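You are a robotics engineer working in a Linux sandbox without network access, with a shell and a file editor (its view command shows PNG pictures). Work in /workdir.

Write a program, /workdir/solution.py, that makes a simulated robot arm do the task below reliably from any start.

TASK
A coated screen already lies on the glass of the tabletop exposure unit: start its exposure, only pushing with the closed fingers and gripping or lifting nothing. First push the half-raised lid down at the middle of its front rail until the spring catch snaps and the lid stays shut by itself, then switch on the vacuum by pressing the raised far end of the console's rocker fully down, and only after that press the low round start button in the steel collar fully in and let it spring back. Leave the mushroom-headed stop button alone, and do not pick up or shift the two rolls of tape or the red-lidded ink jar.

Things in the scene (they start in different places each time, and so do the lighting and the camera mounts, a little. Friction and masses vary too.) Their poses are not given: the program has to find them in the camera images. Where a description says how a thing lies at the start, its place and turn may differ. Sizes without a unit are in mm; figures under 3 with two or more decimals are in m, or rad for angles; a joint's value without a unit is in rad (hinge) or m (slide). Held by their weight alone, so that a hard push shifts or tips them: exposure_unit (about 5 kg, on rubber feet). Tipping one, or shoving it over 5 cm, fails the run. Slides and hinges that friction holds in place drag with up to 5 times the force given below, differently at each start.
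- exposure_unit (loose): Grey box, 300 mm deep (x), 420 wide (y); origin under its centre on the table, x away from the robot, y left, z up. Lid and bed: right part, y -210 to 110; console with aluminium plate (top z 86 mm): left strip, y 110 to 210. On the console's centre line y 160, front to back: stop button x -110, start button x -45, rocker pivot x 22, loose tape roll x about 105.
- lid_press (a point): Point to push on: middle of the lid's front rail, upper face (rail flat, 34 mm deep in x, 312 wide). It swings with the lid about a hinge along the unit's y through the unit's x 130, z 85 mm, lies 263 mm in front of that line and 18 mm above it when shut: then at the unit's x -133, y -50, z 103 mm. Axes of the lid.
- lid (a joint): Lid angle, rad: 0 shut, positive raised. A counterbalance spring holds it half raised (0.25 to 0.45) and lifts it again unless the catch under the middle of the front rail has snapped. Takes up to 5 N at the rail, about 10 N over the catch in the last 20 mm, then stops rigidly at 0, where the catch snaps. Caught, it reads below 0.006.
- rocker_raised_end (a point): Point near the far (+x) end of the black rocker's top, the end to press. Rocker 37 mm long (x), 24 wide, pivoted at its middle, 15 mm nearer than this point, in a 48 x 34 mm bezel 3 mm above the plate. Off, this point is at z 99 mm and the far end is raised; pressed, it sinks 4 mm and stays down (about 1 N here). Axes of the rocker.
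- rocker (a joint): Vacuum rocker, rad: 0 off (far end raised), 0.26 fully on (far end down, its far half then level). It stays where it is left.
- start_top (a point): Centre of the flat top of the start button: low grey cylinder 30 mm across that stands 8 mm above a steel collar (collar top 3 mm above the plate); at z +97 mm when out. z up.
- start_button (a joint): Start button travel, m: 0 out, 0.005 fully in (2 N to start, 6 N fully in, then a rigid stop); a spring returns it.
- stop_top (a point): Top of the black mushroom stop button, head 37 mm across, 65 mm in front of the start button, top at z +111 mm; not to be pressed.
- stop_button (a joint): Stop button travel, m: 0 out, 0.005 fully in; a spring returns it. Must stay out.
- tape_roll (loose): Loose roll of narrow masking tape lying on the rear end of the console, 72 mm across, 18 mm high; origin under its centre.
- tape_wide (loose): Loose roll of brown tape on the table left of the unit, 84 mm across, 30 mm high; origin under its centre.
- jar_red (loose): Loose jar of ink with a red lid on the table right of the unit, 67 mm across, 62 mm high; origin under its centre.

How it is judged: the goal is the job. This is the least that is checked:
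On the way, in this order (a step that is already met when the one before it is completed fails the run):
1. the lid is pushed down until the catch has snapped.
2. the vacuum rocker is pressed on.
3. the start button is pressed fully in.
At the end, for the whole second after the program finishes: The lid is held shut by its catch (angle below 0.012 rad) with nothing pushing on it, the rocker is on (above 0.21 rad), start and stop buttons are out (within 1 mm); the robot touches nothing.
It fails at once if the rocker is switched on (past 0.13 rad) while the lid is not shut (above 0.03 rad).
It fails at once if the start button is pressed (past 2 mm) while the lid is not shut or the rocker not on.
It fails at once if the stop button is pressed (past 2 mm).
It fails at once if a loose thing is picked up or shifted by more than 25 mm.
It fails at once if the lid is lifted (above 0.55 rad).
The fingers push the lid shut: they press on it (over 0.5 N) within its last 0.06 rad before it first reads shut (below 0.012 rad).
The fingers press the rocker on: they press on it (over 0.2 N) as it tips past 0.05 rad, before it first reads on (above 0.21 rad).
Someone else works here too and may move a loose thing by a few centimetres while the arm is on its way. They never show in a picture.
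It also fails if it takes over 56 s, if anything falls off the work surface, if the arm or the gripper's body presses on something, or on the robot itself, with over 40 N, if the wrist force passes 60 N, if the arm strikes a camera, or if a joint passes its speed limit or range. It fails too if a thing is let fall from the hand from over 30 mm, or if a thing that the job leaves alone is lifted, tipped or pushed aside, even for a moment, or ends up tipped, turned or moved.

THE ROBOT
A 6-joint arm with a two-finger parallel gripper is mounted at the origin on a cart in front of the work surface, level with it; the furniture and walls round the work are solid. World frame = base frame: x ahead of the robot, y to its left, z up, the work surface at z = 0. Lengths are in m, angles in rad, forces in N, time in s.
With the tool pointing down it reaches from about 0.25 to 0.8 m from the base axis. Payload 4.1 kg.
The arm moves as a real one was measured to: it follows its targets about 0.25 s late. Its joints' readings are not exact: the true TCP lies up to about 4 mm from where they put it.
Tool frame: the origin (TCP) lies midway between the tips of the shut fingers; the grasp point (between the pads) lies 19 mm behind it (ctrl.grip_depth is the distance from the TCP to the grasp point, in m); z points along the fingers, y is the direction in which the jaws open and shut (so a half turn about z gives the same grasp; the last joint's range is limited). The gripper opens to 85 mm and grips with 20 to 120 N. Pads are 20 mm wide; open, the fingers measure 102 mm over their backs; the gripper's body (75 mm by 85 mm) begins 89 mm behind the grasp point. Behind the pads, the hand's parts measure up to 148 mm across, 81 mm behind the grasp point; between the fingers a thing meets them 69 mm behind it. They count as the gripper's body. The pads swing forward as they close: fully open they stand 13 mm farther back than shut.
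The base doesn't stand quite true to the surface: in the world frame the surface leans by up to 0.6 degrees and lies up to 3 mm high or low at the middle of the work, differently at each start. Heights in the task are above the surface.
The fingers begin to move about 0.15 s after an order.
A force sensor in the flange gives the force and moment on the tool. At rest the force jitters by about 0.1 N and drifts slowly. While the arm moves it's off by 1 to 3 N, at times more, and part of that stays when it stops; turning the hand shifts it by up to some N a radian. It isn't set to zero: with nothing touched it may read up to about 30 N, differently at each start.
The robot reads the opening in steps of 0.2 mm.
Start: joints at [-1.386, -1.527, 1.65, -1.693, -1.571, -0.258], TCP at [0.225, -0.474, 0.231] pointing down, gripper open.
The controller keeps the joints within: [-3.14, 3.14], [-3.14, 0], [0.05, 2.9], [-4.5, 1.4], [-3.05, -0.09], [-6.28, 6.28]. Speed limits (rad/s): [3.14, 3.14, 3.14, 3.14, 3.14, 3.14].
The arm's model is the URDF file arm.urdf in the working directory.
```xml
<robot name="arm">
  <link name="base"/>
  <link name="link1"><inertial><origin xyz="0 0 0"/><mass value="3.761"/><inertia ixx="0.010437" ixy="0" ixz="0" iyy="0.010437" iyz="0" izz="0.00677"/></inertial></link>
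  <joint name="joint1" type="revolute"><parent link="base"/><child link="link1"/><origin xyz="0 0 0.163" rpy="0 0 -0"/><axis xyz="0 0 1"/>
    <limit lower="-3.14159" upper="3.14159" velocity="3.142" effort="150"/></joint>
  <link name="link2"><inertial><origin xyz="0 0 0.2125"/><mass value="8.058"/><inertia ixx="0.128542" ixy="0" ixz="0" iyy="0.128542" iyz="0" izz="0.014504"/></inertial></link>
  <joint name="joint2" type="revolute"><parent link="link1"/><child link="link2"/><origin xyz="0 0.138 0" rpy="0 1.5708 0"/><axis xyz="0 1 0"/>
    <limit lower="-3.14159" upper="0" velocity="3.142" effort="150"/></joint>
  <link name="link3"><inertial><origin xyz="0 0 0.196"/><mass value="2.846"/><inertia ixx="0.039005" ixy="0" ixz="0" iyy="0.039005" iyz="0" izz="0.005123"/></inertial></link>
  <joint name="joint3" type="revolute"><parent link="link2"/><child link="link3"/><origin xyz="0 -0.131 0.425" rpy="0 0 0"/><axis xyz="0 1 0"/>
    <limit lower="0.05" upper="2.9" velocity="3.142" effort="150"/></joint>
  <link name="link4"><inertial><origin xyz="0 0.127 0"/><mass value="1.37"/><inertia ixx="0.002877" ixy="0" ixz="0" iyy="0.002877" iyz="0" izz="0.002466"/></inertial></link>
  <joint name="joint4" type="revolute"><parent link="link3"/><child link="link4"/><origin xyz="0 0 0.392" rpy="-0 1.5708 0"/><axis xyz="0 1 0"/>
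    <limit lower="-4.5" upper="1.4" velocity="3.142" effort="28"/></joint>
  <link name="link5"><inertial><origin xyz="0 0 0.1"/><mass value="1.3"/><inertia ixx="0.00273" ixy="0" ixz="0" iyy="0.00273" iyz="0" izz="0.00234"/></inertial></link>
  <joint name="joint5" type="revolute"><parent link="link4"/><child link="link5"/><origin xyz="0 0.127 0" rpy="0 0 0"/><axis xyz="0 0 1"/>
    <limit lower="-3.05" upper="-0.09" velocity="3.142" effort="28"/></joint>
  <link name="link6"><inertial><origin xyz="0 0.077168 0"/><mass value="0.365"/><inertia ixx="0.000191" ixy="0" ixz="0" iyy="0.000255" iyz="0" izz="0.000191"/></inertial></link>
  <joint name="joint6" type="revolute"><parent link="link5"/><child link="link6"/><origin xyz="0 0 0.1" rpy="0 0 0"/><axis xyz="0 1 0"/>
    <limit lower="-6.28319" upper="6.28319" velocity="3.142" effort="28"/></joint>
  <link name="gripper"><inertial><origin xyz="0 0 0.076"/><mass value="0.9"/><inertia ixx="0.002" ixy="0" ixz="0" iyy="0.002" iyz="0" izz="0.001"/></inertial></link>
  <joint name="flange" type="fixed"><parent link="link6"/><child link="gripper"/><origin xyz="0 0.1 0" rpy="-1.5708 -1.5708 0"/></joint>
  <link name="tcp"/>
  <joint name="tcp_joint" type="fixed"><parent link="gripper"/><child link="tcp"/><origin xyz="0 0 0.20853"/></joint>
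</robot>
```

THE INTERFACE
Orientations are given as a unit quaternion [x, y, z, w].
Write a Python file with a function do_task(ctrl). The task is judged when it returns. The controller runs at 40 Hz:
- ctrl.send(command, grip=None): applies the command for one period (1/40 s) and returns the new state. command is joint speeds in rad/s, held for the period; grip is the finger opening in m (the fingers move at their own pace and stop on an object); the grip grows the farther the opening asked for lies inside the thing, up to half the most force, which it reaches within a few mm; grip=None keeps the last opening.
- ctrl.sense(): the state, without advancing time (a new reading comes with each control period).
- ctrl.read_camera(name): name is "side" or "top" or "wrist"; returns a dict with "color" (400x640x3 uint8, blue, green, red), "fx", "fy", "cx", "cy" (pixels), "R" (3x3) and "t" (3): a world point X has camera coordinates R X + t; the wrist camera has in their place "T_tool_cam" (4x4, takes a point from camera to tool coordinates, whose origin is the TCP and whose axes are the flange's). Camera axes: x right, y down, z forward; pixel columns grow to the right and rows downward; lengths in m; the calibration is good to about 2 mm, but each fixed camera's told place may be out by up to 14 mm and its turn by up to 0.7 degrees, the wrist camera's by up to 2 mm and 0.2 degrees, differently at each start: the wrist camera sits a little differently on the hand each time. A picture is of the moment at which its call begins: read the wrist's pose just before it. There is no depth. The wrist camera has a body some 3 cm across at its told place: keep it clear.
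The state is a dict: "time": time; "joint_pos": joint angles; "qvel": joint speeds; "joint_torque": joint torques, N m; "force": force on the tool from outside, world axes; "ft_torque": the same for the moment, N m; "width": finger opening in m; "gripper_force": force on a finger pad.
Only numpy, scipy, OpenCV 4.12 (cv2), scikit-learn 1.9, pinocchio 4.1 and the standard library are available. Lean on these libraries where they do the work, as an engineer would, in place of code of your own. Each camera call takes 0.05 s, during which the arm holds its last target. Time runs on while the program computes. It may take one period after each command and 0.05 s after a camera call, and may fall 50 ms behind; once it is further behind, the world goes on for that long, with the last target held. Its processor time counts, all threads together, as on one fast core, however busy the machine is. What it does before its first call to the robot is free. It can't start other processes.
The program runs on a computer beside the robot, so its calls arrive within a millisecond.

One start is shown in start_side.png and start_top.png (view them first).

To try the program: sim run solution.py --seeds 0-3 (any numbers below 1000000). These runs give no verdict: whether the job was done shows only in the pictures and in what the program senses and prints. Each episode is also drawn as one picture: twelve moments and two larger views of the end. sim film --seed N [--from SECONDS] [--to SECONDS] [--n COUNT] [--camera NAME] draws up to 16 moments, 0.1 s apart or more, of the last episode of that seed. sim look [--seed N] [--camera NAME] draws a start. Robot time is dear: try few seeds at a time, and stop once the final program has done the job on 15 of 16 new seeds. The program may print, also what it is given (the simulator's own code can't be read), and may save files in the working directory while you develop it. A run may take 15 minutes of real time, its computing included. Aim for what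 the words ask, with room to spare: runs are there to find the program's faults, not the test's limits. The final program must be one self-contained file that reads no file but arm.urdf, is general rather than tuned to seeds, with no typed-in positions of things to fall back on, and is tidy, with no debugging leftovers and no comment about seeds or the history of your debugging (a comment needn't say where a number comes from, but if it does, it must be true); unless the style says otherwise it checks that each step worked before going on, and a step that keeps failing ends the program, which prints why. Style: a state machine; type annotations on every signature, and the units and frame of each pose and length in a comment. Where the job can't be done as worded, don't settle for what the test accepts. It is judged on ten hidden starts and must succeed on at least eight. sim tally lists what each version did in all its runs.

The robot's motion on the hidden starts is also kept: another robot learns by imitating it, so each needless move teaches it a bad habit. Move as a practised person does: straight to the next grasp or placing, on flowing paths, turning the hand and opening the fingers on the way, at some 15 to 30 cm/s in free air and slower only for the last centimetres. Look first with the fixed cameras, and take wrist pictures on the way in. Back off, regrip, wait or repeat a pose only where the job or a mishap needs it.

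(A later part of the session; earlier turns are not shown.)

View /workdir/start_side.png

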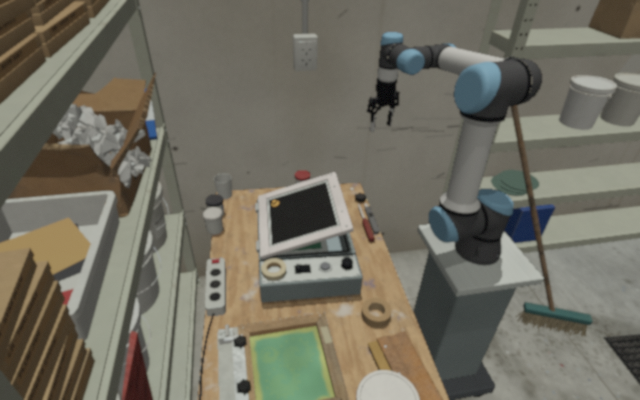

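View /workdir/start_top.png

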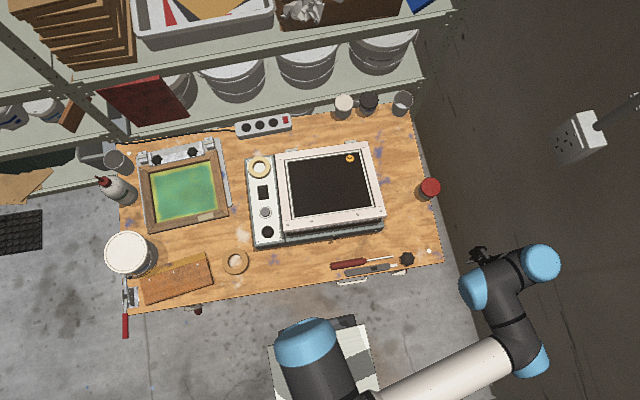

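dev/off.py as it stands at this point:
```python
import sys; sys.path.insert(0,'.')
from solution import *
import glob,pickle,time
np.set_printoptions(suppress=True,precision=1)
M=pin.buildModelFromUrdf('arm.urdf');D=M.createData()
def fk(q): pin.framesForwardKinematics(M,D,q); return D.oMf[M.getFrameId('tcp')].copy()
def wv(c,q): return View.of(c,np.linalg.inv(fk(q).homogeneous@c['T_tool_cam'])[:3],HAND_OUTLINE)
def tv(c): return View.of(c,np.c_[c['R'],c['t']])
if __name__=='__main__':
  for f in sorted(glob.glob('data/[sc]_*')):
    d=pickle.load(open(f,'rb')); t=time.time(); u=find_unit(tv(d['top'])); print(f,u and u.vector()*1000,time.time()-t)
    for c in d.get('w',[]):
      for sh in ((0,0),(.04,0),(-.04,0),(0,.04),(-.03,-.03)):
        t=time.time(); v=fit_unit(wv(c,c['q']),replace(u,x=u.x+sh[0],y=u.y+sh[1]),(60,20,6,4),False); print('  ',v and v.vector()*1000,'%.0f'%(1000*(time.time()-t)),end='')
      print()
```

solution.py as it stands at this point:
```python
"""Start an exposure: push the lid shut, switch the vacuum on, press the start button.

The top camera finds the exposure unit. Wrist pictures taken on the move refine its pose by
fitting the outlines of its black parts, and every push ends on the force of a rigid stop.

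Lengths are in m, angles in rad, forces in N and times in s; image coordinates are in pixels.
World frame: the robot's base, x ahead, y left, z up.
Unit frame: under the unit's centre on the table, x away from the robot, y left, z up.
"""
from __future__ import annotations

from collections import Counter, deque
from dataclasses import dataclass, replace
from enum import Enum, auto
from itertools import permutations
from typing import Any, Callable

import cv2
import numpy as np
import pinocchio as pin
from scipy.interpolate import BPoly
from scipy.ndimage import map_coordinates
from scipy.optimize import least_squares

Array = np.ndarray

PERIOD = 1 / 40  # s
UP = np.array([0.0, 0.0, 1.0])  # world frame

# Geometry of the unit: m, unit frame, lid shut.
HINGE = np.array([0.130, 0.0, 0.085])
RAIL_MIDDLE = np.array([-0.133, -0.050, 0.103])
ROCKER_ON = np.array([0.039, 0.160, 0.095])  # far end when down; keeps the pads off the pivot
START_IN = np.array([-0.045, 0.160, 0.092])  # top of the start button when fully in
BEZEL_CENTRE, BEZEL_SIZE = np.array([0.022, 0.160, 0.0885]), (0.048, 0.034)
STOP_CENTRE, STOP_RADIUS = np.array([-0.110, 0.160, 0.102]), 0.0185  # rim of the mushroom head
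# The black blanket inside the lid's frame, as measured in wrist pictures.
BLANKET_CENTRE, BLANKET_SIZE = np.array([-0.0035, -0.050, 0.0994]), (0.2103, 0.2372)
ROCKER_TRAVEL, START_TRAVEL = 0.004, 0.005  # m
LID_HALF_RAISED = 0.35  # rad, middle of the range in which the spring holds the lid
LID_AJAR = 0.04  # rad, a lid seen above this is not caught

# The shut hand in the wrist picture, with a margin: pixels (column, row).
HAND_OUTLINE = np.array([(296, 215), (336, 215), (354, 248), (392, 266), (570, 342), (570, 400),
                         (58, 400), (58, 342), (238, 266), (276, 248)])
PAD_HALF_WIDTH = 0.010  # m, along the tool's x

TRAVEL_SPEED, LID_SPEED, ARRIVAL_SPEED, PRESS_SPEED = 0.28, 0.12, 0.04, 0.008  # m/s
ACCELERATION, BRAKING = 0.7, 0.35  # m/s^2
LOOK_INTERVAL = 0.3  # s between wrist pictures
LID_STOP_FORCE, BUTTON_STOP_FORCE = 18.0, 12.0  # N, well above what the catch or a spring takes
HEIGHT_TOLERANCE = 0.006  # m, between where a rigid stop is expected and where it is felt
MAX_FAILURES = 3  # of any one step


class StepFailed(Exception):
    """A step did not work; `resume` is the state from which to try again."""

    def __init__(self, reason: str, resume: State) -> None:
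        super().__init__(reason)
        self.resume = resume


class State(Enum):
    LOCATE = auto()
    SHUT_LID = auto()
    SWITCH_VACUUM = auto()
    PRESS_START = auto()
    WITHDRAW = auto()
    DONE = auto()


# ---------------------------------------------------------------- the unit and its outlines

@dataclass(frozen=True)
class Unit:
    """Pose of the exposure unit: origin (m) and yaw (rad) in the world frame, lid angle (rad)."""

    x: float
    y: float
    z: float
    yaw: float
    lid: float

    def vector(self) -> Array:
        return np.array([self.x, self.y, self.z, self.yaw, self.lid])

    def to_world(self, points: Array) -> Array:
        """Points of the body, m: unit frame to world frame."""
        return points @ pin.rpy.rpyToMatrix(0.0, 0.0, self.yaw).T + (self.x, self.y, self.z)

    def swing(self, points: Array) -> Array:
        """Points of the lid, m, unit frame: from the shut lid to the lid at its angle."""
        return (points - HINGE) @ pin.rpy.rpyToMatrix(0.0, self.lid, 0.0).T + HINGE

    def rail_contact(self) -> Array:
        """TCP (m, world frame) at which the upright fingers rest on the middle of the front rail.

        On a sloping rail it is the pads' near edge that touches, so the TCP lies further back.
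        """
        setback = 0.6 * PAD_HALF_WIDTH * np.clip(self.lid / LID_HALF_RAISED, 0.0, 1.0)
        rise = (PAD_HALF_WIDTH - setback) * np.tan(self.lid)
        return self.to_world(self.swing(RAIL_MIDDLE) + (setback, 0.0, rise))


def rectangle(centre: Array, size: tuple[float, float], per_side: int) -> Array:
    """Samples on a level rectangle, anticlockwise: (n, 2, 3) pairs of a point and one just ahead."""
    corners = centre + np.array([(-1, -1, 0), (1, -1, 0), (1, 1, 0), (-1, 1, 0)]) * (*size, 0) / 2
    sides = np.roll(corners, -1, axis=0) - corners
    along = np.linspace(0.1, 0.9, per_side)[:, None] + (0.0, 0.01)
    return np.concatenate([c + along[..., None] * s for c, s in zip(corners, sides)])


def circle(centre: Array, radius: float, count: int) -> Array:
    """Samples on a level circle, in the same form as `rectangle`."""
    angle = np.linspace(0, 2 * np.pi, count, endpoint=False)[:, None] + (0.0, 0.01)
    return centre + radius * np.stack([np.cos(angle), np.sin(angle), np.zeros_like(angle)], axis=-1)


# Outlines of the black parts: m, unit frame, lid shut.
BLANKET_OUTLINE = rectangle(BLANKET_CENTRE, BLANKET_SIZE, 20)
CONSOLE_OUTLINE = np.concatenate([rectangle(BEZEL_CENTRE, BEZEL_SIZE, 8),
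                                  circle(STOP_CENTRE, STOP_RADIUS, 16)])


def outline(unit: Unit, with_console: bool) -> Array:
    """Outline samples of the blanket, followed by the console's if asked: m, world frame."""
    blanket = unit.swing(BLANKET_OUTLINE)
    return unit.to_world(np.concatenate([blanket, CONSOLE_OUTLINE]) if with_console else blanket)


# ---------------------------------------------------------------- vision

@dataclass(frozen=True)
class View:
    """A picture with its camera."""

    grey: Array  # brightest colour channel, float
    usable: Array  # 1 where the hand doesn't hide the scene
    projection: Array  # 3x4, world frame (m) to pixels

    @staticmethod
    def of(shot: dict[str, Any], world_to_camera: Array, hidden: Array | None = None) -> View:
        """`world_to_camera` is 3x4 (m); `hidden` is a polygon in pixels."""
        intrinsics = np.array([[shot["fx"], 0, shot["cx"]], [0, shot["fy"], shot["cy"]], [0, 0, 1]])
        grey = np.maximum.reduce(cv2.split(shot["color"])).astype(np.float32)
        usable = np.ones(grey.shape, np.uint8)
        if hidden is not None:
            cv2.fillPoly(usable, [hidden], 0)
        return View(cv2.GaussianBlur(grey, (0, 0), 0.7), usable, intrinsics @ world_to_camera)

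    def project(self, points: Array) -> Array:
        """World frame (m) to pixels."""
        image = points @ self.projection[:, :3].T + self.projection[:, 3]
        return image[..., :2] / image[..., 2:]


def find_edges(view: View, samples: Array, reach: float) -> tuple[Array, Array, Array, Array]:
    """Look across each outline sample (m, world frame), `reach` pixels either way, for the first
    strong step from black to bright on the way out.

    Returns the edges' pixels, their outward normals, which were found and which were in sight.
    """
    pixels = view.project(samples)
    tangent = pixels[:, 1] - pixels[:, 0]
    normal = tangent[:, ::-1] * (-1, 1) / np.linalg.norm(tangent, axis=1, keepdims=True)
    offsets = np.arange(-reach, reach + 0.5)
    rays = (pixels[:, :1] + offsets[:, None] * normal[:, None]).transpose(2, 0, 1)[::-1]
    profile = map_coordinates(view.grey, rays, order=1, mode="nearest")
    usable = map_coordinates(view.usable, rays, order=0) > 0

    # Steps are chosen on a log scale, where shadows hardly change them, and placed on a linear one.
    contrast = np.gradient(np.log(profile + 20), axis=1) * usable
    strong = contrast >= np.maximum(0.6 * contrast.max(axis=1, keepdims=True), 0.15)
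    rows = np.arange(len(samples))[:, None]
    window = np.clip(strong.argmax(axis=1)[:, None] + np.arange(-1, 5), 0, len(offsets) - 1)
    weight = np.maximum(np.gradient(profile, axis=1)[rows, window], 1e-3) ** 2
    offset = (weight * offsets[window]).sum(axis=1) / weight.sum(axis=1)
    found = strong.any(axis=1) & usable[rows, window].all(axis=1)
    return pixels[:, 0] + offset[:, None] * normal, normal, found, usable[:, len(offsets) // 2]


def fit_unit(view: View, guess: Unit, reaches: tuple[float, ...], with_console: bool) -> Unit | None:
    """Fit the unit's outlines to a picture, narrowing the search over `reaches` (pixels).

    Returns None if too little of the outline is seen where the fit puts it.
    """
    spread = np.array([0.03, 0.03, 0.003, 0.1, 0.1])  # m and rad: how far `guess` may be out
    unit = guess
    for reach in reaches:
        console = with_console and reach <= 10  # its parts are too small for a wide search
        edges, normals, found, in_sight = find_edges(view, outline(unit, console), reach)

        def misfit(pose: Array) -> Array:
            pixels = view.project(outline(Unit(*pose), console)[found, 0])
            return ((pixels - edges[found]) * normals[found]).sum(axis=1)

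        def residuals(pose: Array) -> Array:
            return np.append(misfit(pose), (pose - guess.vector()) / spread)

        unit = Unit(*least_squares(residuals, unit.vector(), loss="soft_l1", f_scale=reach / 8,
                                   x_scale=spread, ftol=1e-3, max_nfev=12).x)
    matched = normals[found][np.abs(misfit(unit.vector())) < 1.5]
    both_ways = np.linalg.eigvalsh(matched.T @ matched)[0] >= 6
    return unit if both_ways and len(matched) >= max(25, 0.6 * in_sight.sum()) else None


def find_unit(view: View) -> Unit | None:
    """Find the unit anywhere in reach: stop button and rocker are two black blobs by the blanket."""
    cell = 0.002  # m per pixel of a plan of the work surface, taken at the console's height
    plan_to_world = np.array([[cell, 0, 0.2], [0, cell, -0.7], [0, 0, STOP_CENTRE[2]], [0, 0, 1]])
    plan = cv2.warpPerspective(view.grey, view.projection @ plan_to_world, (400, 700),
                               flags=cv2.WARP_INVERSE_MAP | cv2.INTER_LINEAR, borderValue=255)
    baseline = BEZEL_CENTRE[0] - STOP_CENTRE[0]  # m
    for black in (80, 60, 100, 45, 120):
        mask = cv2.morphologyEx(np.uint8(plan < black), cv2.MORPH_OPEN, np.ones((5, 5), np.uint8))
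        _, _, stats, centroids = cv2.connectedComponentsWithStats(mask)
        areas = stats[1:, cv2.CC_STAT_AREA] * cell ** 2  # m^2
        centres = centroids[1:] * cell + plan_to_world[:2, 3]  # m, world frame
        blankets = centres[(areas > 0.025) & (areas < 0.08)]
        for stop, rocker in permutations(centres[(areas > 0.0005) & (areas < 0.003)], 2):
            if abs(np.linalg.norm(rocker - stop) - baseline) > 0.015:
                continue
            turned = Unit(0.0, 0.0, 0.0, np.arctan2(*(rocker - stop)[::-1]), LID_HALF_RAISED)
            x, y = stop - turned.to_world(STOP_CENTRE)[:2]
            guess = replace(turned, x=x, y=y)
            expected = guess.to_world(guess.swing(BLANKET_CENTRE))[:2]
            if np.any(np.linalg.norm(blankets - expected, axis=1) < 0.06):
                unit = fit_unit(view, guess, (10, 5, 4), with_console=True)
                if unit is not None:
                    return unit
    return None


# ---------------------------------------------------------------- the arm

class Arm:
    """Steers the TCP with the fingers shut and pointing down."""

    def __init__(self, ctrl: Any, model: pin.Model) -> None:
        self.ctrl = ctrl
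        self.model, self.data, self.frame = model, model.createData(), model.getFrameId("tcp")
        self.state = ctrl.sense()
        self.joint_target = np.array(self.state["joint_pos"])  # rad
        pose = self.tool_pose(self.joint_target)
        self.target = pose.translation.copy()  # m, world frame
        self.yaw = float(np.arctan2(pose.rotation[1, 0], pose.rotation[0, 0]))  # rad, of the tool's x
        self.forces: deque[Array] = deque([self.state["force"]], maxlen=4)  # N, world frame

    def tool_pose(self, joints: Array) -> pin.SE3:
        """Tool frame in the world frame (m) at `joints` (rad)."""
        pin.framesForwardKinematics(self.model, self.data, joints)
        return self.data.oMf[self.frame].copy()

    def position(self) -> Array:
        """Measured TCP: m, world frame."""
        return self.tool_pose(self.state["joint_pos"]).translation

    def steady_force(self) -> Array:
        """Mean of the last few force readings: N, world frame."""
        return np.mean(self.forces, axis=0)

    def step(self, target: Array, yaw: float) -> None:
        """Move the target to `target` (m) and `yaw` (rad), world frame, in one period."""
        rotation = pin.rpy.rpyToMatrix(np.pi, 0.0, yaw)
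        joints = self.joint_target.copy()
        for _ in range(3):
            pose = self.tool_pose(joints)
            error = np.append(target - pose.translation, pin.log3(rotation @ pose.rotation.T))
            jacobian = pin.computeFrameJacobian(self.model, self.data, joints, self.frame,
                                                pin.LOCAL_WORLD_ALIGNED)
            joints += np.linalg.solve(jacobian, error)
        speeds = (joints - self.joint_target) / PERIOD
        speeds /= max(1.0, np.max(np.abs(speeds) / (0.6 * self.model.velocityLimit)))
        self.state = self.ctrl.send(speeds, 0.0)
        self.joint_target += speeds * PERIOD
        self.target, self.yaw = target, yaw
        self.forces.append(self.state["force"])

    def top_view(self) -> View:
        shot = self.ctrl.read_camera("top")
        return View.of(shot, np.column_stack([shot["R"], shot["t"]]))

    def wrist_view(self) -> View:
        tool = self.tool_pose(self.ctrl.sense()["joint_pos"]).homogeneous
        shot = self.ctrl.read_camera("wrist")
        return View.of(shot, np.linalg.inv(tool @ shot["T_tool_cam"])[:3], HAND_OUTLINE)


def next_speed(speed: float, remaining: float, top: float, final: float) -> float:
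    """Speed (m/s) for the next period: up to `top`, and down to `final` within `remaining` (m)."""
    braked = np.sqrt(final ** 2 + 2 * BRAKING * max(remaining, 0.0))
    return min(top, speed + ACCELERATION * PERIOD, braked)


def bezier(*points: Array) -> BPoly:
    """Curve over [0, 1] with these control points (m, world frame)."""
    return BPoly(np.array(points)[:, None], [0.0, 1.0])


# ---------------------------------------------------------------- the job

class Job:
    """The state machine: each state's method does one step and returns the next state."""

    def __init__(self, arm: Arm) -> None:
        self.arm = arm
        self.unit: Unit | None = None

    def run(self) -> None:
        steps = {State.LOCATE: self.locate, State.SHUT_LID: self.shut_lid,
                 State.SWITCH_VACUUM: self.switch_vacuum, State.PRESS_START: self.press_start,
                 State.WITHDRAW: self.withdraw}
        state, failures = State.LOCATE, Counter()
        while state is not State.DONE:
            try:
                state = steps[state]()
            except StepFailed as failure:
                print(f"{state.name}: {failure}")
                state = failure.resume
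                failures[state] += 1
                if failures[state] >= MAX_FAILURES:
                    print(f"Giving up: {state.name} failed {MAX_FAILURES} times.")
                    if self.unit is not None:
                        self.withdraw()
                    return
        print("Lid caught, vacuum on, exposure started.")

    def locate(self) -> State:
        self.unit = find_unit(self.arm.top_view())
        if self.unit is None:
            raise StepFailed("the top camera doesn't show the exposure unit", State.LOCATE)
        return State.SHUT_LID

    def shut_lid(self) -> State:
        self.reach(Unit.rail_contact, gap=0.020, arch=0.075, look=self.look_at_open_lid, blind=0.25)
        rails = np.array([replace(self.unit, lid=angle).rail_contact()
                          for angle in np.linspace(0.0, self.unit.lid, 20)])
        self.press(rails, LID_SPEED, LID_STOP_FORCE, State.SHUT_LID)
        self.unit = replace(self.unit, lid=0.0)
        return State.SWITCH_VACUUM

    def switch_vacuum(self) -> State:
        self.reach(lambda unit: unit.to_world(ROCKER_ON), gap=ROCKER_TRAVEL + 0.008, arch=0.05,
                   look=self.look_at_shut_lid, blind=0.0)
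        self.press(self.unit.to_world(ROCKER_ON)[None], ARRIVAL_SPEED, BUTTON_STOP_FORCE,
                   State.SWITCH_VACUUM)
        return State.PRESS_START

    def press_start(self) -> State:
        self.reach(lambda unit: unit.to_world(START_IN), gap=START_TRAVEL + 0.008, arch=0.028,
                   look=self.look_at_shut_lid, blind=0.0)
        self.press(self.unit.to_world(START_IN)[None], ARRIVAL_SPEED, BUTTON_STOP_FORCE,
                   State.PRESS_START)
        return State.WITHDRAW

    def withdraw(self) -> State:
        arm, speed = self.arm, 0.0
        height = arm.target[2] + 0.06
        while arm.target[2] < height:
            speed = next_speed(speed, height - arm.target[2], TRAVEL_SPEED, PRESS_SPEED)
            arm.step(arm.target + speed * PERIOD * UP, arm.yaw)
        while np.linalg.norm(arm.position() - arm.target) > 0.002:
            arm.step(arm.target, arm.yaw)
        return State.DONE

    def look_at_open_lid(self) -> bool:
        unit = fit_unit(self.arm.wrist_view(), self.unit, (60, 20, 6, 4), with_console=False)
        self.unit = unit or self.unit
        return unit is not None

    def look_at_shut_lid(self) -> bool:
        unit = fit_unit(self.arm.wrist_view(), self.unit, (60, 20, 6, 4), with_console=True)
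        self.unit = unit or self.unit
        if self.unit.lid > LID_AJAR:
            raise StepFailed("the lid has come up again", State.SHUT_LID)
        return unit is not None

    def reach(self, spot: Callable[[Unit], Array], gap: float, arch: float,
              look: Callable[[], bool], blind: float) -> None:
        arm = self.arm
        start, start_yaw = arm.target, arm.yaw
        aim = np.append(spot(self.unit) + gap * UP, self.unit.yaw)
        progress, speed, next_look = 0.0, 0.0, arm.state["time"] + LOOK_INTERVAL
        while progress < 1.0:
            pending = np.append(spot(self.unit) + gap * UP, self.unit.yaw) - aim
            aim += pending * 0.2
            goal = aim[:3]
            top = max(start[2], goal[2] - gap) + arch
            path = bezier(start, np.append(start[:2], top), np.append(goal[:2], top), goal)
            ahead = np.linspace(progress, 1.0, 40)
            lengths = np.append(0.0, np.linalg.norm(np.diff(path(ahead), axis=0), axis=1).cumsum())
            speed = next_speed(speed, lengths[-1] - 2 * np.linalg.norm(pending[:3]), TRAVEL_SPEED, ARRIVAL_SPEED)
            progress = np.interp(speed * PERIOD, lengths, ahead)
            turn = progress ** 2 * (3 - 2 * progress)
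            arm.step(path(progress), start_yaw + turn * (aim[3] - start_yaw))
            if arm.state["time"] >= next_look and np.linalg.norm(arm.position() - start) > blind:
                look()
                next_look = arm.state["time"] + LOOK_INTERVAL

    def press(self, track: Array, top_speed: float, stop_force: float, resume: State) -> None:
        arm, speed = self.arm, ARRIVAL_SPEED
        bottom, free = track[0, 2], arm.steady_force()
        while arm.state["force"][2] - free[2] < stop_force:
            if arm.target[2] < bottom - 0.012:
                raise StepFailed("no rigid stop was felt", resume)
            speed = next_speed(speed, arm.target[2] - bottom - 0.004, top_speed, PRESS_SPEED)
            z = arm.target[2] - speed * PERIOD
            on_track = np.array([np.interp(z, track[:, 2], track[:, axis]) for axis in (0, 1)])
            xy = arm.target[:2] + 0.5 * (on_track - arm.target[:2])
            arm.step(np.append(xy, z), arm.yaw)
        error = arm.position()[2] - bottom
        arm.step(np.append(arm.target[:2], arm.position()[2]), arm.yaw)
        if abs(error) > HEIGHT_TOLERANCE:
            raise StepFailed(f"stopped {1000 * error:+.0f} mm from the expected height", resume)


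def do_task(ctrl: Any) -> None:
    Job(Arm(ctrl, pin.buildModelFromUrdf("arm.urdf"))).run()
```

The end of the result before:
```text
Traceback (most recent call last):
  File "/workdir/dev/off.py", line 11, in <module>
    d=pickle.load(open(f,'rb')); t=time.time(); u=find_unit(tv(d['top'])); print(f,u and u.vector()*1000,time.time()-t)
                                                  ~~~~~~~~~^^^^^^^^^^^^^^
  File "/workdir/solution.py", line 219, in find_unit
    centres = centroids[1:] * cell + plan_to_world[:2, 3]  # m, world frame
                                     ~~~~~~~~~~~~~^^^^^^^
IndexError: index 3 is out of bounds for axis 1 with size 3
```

```bash
cd /workdir; sed -i 's/plan_to_world\[:2, 3\]/plan_to_world[:2, 2]/' solution.py; python dev/off.py
```

```text
data/c_1799213934490.pkl [ 619.   -67.4   -3.7 -230.9  297.5] 0.028647899627685547
   None 23   None 12   None 23   None 19   None 23
   None 21   None 16   None 21   None 15   None 21
   [ 635.4  -82.6   -0.7 -240.4  287.6] 14   [ 635.4  -82.6   -0.7 -240.4  287.6] 14   [ 635.4  -82.6   -0.7 -240.4  287.6] 13   [ 635.4  -82.6   -0.7 -240.4  287.6] 13   [ 635.4  -82.6   -0.7 -240.4  287.7] 11
   [ 632.2  -81.3   -1.6 -239.3  290.5] 14   [ 632.2  -81.4   -1.6 -239.4  290.4] 12   [ 632.2  -81.3   -1.6 -239.3  290.6] 16   [ 632.2  -81.3   -1.6 -239.3  290.5] 13   [ 632.2  -81.4   -1.6 -239.3  290.5] 13
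   [ 630.7  -80.8   -2.2 -238.7  293.1] 15   [ 630.7  -80.8   -2.1 -238.7  293. ] 17   [ 630.7  -80.8   -2.2 -238.7  293.1] 18   [ 630.7  -80.8   -2.2 -238.7  293.1] 13   [ 630.7  -80.8   -2.2 -238.7  293.1] 16
   [ 630.4  -80.7   -2.3 -239.4  294.1] 15   [ 630.4  -80.7   -2.3 -239.4  293.9] 16   [ 630.4  -80.7   -2.3 -239.4  294.1] 18   [ 630.4  -80.7   -2.3 -239.4  294. ] 13   [ 630.4  -80.7   -2.3 -239.4  294. ] 16
   [ 628.7  -80.3   -3.2 -239.   295.2] 13   [ 628.7  -80.3   -3.2 -239.   295.2] 16   [ 628.7  -80.3   -3.2 -239.   295.2] 16   [ 628.7  -80.3   -3.2 -239.   295.2] 13   [ 628.7  -80.3   -3.2 -239.   295.2] 16
   [ 628.2  -78.4   -2.9 -240.9  295.6] 12   [ 628.2  -78.4   -2.9 -241.   295.6] 13   [ 628.2  -78.4   -2.9 -240.9  295.6] 13   [ 628.2  -78.4   -2.9 -240.9  295.6] 13   [ 628.2  -78.4   -2.9 -240.9  295.6] 13
   [ 628.1  -79.4   -2.7 -240.7  300. ] 11   [ 628.1  -79.4   -2.7 -240.7  300. ] 12   [ 628.1  -79.4   -2.7 -240.7  299.9] 13   [ 628.1  -79.4   -2.7 -240.7  300. ] 15   [ 628.1  -79.4   -2.7 -240.6  299.9] 12
data/c_1799213934521.pkl [ 598.4 -171.7   -0.6  101.1  418.5] 0.012063741683959961
   None 21   None 5   None 18   None 20   None 21
   None 20   None 20   None 21   None 19   None 18
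   [ 594.9 -169.5    4.1   99.1  415.4] 9   [ 595.9 -167.9    3.    98.7  412. ] 20   [ 594.9 -169.5    4.1   99.1  415.4] 13   [ 594.9 -169.5    4.1   99.1  415.4] 11   [ 594.9 -169.5    4.1   99.1  415.4] 12
   [ 593.9 -167.8    3.3  103.5  409.1] 10   [ 593.9 -167.8    3.3  103.5  409.1] 12   [ 593.9 -167.8    3.3  103.5  409.3] 11   [ 593.9 -167.8    3.3  103.5  409.1] 11   [ 593.9 -167.8    3.3  103.5  409.3] 11
   [ 592.6 -167.4    2.   105.6  413.3] 12   [ 592.6 -167.4    2.   105.6  413.3] 13   [ 592.6 -167.4    2.   105.6  413.5] 14   [ 592.6 -167.4    2.   105.6  413.3] 11   [ 592.6 -167.4    2.   105.6  413.5] 15
   [ 592.8 -167.4    1.8  105.3  413.3] 12   [ 592.8 -167.4    1.8  105.3  413.2] 14   [ 592.8 -167.4    1.8  105.4  413.4] 17   [ 592.8 -167.4    1.8  105.3  413.3] 10   [ 592.8 -167.4    1.8  105.3  413.4] 14
   [ 590.5 -168.2   -0.6  105.6  414.5] 16   [ 590.5 -168.2   -0.6  105.6  414.5] 13   [ 590.5 -168.2   -0.6  105.6  414.6] 14   [ 590.8 -168.1   -0.3  106.5  411.5] 12   [ 590.5 -168.2   -0.6  105.6  414.6] 14
   [ 589.1 -167.1   -2.1   97.   419.3] 13   [ 589.1 -167.1   -2.1   97.   419.3] 12   [ 589.1 -167.1   -2.1   97.   419.3] 11   [ 589.1 -167.1   -2.1   97.   419.3] 12   [ 589.1 -167.1   -2.1   97.   419.3] 12
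   [ 589.4 -168.3    0.1   99.9  428.6] 10   None 11   [ 589.4 -168.3    0.1   99.9  428.6] 11   [ 589.4 -168.3    0.1   99.9  428.7] 11   [ 589.4 -168.3    0.1  100.   428.6] 10
data/s_1799213832392.pkl [ 569.4 -163.6    1.8 -273.   303.1] 0.010698795318603516
data/s_1799213832411.pkl [ 618.   -92.3    3.2 -180.4  424.1] 0.011646509170532227
data/s_1799213832606.pkl [ 619.   -67.4   -3.7 -230.9  297.5] 0.012287139892578125
data/s_1799213833343.pkl [ 598.4 -171.7   -0.6  101.1  418.5] 0.011366128921508789
```

```bash
cd /workdir; cat > dev/go.sh <<'E'
cat solution.py dev/wrap.py $2 > dev/logged.py; sim run dev/logged.py --seeds $1
E
cat > dev/pr.py <<'E'
from off import *
d=pickle.load(open(sys.argv[1] if len(sys.argv)>1 else sorted(glob.glob('data/r_*'))[-1],'rb')); S=d['s']
q=d['c'][0][1]['joint_pos']+np.cumsum([s[0] for s in S],0)/40
for i,j,tr,f in d['p']:
    print('press')
    for k in range(i-4,min(j+14,len(S))):
        if k%2 and k<j-10: continue
        s=S[k][1]; print('%.3f'%s['time'],'tgt %.1f'%((fk(q[k]).translation[2]-tr[0,2])*1000),(fk(s['joint_pos']).translation-tr[0])*1000,s['force']-f,'<' if k==j-1 else '')
E
sh dev/go.sh 0; python dev/pr.py
```

```text
seed 0: ran (10.7 s)
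  peaks (forces smoothed over 0.04 s; joint_speed as a share of its limit): {'wrist_N': 25.34, 'joint_speed': 0.18}
  printed:
      t=0.00 [ 598.4 -171.7   -0.6  101.1  418.5] 8ms
      t=1.43 [ 594.6 -168.4    4.2  102.5  410.2] 8ms
      t=1.73 [ 593.9 -167.7    3.5  103.5  408.1] 7ms
      t=2.02 [ 592.7 -167.4    2.2  105.9  412.2] 8ms
      press end t=4.10 [ 0.5 -0.2  0.8]
      t=4.40 [ 593.4 -168.     3.1  104.3   -4.6] 12ms
      t=4.70 [ 592.9 -167.7    4.2  103.   -15.3] 12ms
      t=5.00 [ 591.9 -167.4    3.3  101.6  -16.3] 16ms
      t=5.30 [ 591.7 -166.6    1.1  106.    -4.3] 16ms
      t=5.60 None 16ms
      press end t=6.58 [ 0.9 -0.4  3.5]
      t=6.88 None 8ms
      t=7.17 [ 590.7 -167.5    3.6  107.4   -9.2] 12ms
      t=7.47 [ 590.6 -167.9    2.9  105.8   -5.6] 12ms
      press end t=8.45 [0.4 0.  1.4]
    Lid caught, vacuum on, exposure started.
    data/r_1799214162629.pkl
seed 0 drawn, picture: /workdir/pics/film_7_0.png
1 run
press
2.125 tgt 127.4 [ 29.7  -3.2 141.3] [-0.3 -0.1 -0.3] 
2.175 tgt 125.7 [ 31.4  -1.2 138. ] [-0.1 -0.2  0.2] 
2.225 tgt 122.4 [ 32.7   0.2 135.1] [-0.6 -0.6  0.7] 
2.275 tgt 117.4 [ 33.6   1.3 132.4] [0.  0.1 1.1] 
2.325 tgt 111.4 [ 34.2   2.  129.7] [ 0.6 -0.4  0.9] 
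2.375 tgt 105.4 [ 34.6   2.5 126.6] [-0.5 -1.2  0.4] 
2.425 tgt 99.4 [ 34.8   2.8 122.8] [ 0.3 -0.6  0.4] 
2.475 tgt 93.4 [ 34.9   3.1 118.4] [ 0.2 -0.6  0.4] 
2.525 tgt 87.4 [ 34.5   3.1 113.5] [-0.1 -1.2  1.1] 
2.575 tgt 81.4 [ 33.7   3.1 108.3] [ 0.3 -0.4  6.4] 
2.625 tgt 75.4 [ 32.4   3.  102.9] [ 0.3 -1.5  2.4] 
2.675 tgt 69.4 [30.7  2.8 97.3] [ 0.3 -0.1  1.7] 
2.725 tgt 63.4 [28.6  2.6 91.5] [ 0.1 -0.4  0.8] 
2.775 tgt 57.4 [26.3  2.4 85.7] [ 0.1 -0.1  1.3] 
2.825 tgt 51.4 [24.   2.1 79.8] [-0.7 -0.6  3.4] 
2.875 tgt 45.4 [21.7  1.9 73.9] [ 1.1 -1.2  2.2] 
2.925 tgt 39.4 [19.5  1.7 68. ] [ 3.5 -0.7  1.8] 
2.975 tgt 33.4 [17.3  1.4 62. ] [ 3.2 -0.4  2.1] 
3.025 tgt 27.4 [15.3  1.2 56.1] [ 3.2 -1.7  3.3] 
3.075 tgt 21.4 [13.3  1.  50.1] [3.8 0.4 3. ] 
3.125 tgt 16.1 [11.4  0.8 44.2] [ 3.4 -0.6  2. ] 
3.175 tgt 11.7 [ 9.7  0.6 38.2] [ 3.  -0.6  2.4] 
3.225 tgt 8.2 [ 8.1  0.5 32.4] [ 3.5 -1.7  4. ] 
3.275 tgt 5.7 [ 6.6  0.3 26.9] [ 3.6 -0.3  3.9] 
3.325 tgt 4.2 [ 5.4  0.2 21.9] [ 4.3 -1.5  2.9] 
3.375 tgt 3.6 [ 4.3  0.1 17.5] [ 3.1 -1.5  2.9] 
3.425 tgt 3.2 [ 3.5  0.1 13.8] [ 5.1 -0.3  6.7] 
3.475 tgt 2.8 [ 3.1  0.  11.2] [ 6.6  1.6 10.5] 
3.525 tgt 2.4 [ 2.7 -0.   9.2] [5.6 0.5 4.9] 
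3.575 tgt 2.0 [ 2.  -0.   7.3] [ 3.8 -0.6  3.7] 
3.625 tgt 1.6 [ 1.7 -0.1  6. ] [ 4.  -1.2  3.2] 
3.675 tgt 1.2 [ 1.4 -0.1  4.9] [ 3.5 -0.7  3.4] 
3.725 tgt 0.8 [ 1.2 -0.1  4. ] [ 2.6 -1.1  2.8] 
3.775 tgt 0.4 [ 0.9 -0.1  3.3] [ 2.4 -1.3  2.3] 
3.825 tgt 0.0 [ 0.7 -0.1  2.6] [ 1.6 -1.5  1.5] 
3.875 tgt -0.4 [ 0.5 -0.1  2. ] [ 1.1 -0.8  4.4] 
3.900 tgt -0.6 [ 0.5 -0.1  1.8] [ 0.9 -0.9  4.2] 
3.925 tgt -0.8 [ 0.5 -0.1  1.6] [ 0.5 -0.2  4.4] 
3.950 tgt -1.0 [ 0.5 -0.1  1.4] [ 0.7 -0.   4.5] 
3.975 tgt -1.2 [ 0.5 -0.1  1.2] [ 0.9 -0.3  4.7] 
4.000 tgt -1.4 [ 0.5 -0.1  1. ] [-1.6  1.4 11. ] 
4.025 tgt -1.6 [ 0.5 -0.1  1. ] [-2.4  2.5 14.3] 
4.050 tgt -1.8 [ 0.5 -0.2  0.9] [-3.5  3.1 16.9] 
4.075 tgt -2.0 [ 0.5 -0.2  0.9] [-4.6  4.  20.2] 
4.100 tgt 0.9 [ 0.5 -0.2  0.8] [-5.7  4.5 22.8] <
4.125 tgt 1.3 [ 0.5 -0.2  0.7] [-6.7  5.2 25.7] 
4.150 tgt 2.2 [ 0.5 -0.3  0.7] [-7.3  6.1 26.7] 
4.175 tgt 3.5 [ 0.5 -0.3  0.8] [-6.   5.3 23.7] 
4.200 tgt 5.2 [ 0.5 -0.2  0.8] [-4.5  4.4 19.5] 
4.225 tgt 7.2 [ 0.5 -0.1  0.9] [-2.2  2.7 13.7] 
4.250 tgt 9.4 [ 0.4 -0.1  1.1] [0.6 0.8 6.4] 
4.275 tgt 11.7 [0.4 0.  1.4] [ 2.7 -0.8  2. ] 
4.300 tgt 14.1 [0.5 0.1 1.8] [ 2.4 -1.9  1.6] 
4.325 tgt 16.5 [0.5 0.3 2.5] [-0.7 -0.8 -0.5] 
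4.350 tgt 18.8 [0.6 0.7 3.4] [-0.4 -1.9 -1.3] 
4.375 tgt 20.9 [0.8 1.2 4.5] [-0.8 -0.7 -0.4] 
4.400 tgt 23.0 [1.3 2.  5.8] [-1.1 -1.2 -0.3] 
4.475 tgt 25.0 [ 3.9  5.8 10.7] [ 0.8 -0.1 -0.2] 
4.500 tgt 26.9 [ 5.1  7.4 12.4] [ 0.6 -1.1  0.4] 
press
5.825 tgt 14.7 [ -8.8 -14.8  29. ] [-0.2 -0.3  0.1] 
5.875 tgt 12.0 [ -6.5 -11.1  26.2] [ 0.3 -0.4  0.5] 
5.925 tgt 10.0 [-4.7 -8.  23.2] [0.5 0.1 0.8] 
5.975 tgt 8.0 [-3.3 -5.6 20.3] [-0.  -0.   0.8] 
6.025 tgt 6.0 [-2.2 -3.9 17.6] [-0.6  1.2  0.2] 
6.075 tgt 4.4 [-1.5 -2.6 15. ] [-0.5  1.2 -0.2] 
6.125 tgt 3.7 [-1.  -1.8 12.5] [-0.5  0.6 -0.6] 
6.175 tgt 3.3 [-0.7 -1.2 10.3] [-0.5  0.2  0.5] 
6.225 tgt 2.9 [-0.5 -0.8  8.4] [-0.8 -1.   0.2] 
6.275 tgt 2.5 [-0.1 -0.6  7.1] [ 0.2 -0.8  3.6] 
6.325 tgt 2.1 [ 0.2 -0.5  6.2] [ 1.3 -1.3  4.5] 
6.350 tgt 1.9 [ 0.3 -0.5  5.8] [ 2.3 -0.9  4.5] 
6.375 tgt 1.7 [ 0.4 -0.5  5.4] [ 3.5 -1.1  3.8] 
6.400 tgt 1.5 [ 0.5 -0.5  5. ] [ 3.1 -1.5  4. ] 
6.425 tgt 1.3 [ 0.6 -0.5  4.7] [ 3.  -1.5  3.9] 
6.450 tgt 1.1 [ 0.7 -0.4  4.4] [ 3.9 -1.3  4.4] 
6.475 tgt 0.9 [ 0.7 -0.4  4.1] [ 3.4 -0.8  5. ] 
6.500 tgt 0.7 [ 0.8 -0.4  3.8] [ 4.  -1.3  5.2] 
6.525 tgt 0.5 [ 0.8 -0.4  3.6] [ 1.9 -1.5 10.5] 
6.550 tgt 0.3 [ 0.9 -0.4  3.5] [ 0.2 -1.2 13.5] 
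6.575 tgt 3.5 [ 0.9 -0.4  3.5] [-1.  -0.9 15.8] <
6.600 tgt 4.0 [ 0.9 -0.4  3.4] [-2.  -0.9 18.4] 
6.625 tgt 4.9 [ 1.  -0.4  3.4] [-2.9 -0.6 19.4] 
6.650 tgt 6.2 [ 0.9 -0.4  3.4] [-1.8 -0.9 16.4] 
6.675 tgt 7.8 [ 0.9 -0.4  3.5] [-0.5 -0.9 13.2] 
6.700 tgt 9.8 [ 0.9 -0.4  3.6] [ 1.5 -1.1  8.8] 
6.725 tgt 12.0 [ 0.8 -0.4  3.8] [ 3.5 -1.3  3.7] 
6.750 tgt 14.3 [ 0.5 -0.3  4. ] [0.3 0.2 0.6] 
6.775 tgt 16.4 [-0.  -0.2  4.3] [-0.9  0.1 -1.1] 
6.800 tgt 18.5 [-0.5 -0.2  4.9] [-1.1  0.4 -0.9] 
6.825 tgt 20.3 [-0.9 -0.2  5.8] [ 0.4  0.3 -0.8] 
6.850 tgt 21.8 [-1.6 -0.2  6.9] [ 0.9  0.4 -0.4] 
6.875 tgt 23.2 [-2.6 -0.3  8.3] [0.3 0.6 0. ] 
6.950 tgt 24.2 [-7.5 -0.8 12.8] [-0.8 -0.   0.6] 
6.975 tgt 24.9 [-9.5 -1.1 14.4] [-0.6  0.5  0.5] 
press
7.425 tgt 16.2 [20.3  3.  23.5] [-0.8 -0.  -0.1] 
7.475 tgt 13.9 [15.6  2.4 22.4] [ 0.2 -0.   0.1] 
7.575 tgt 12.4 [ 8.2  1.5 19.3] [ 0.3  0.1 -0.7] 
7.625 tgt 10.4 [ 5.7  1.2 17.7] [-0.2 -0.  -1.1] 
7.675 tgt 8.4 [ 3.9  0.9 16.3] [-0.5 -0.1  0. ] 
7.725 tgt 6.4 [ 2.7  0.7 14.8] [-0.3  0.1 -0.6] 
7.775 tgt 4.6 [ 1.9  0.5 13.1] [0.3 0.3 0.1] 
7.825 tgt 3.8 [ 1.3  0.3 11.4] [ 0.2 -0.2 -0. ] 
7.875 tgt 3.4 [0.9 0.2 9.6] [0.6 0.2 0.5] 
7.925 tgt 3.0 [0.6 0.1 8.1] [0.3 0.1 0.4] 
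7.975 tgt 2.6 [0.4 0.1 6.7] [-0.2 -0.6  1.4] 
8.025 tgt 2.2 [0.4 0.1 5.8] [ 0.3 -0.   2.7] 
8.075 tgt 1.8 [0.4 0.1 5. ] [1.  1.1 3.4] 
8.125 tgt 1.4 [0.4 0.1 4.3] [0.5 0.8 4.1] 
8.175 tgt 1.0 [0.4 0.1 3.7] [0.6 1.  4.5] 
8.225 tgt 0.6 [0.4 0.1 3.2] [0.3 0.6 5.3] 
8.250 tgt 0.4 [0.4 0.1 3. ] [0.2 0.1 5.5] 
8.275 tgt 0.2 [0.4 0.1 2.7] [0.4 0.7 5.2] 
8.300 tgt -0.0 [0.4 0.1 2.5] [0.4 0.6 5.5] 
8.325 tgt -0.2 [0.4 0.1 2.3] [-0.  -0.3  6.1] 
8.350 tgt -0.4 [0.4 0.1 2. ] [-0.4  0.   6.6] 
8.375 tgt -0.6 [0.4 0.1 1.8] [-0.1  0.2  5.6] 
8.400 tgt -0.8 [0.4 0.1 1.6] [-1.   0.7  9.3] 
8.425 tgt -1.0 [0.4 0.1 1.5] [-3.2  1.2 13.5] 
8.450 tgt 1.5 [0.4 0.  1.4] [-4.7  1.9 16.8] <
8.475 tgt 2.0 [0.5 0.1 1.4] [-5.9  1.7 19.4] 
8.500 tgt 2.8 [0.5 0.  1.3] [-6.2  2.2 20.4] 
8.525 tgt 4.2 [0.5 0.  1.4] [-6.3  1.9 18.6] 
8.550 tgt 5.9 [0.4 0.1 1.5] [-4.8  1.7 15. ] 
8.575 tgt 8.1 [0.4 0.1 1.6] [-2.8  1.  10.3] 
8.600 tgt 10.7 [0.4 0.1 1.8] [-0.3  0.3  5.4] 
8.625 tgt 13.8 [0.3 0.1 2. ] [ 0.3 -0.3  4.7] 
8.650 tgt 17.3 [0.3 0.1 2.6] [ 0.5 -0.6  4.3] 
8.675 tgt 21.2 [0.3 0.1 3.5] [ 0.9 -0.   3.5] 
8.700 tgt 25.4 [0.3 0.1 4.5] [ 1.1 -0.   3.4] 
8.725 tgt 29.4 [0.3 0.1 5.9] [2.5 0.3 2.5] 
8.750 tgt 33.2 [0.2 0.1 7.5] [ 0.8 -0.1 -0.7] 
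8.775 tgt 36.7 [0.1 0.  9.4] [ 1.7 -0.7 -1.1] 
8.800 tgt 40.0 [ 0.   0.  11.6] [ 0.6 -0.2 -1.2]
```

```bash
cd /workdir; cat > dev/vw.py <<'E'
from off import *
d=pickle.load(open(sys.argv[1] if len(sys.argv)>1 else sorted(glob.glob('data/r_*'))[-1],'rb'))
ims=[]
for i,g,u in d['f']:
    n,s,c=d['c'][i]
    if n!='wrist': continue
    v=wv(c,s['joint_pos']); im=c['color'].copy()
    for p in v.project(outline(Unit(*(g if u is None else u)),True)[:,0]): cv2.circle(im,tuple(np.round(p).astype(int)),1,(0,0,255) if u is None else (0,255,0),-1)
    cv2.putText(im,'%.2f'%s['time'],(5,390),0,.8,(0,255,255),2); ims.append(im)
ims=ims[-12:]
while len(ims)%3: ims.append(im*0)
cv2.imwrite('dev/a.png',np.vstack([np.hstack(ims[i:i+3]) for i in range(0,len(ims),3)]))
E
python dev/vw.py
```

View /workdir/dev/a.png

View /workdir/pics/film_7_0.png

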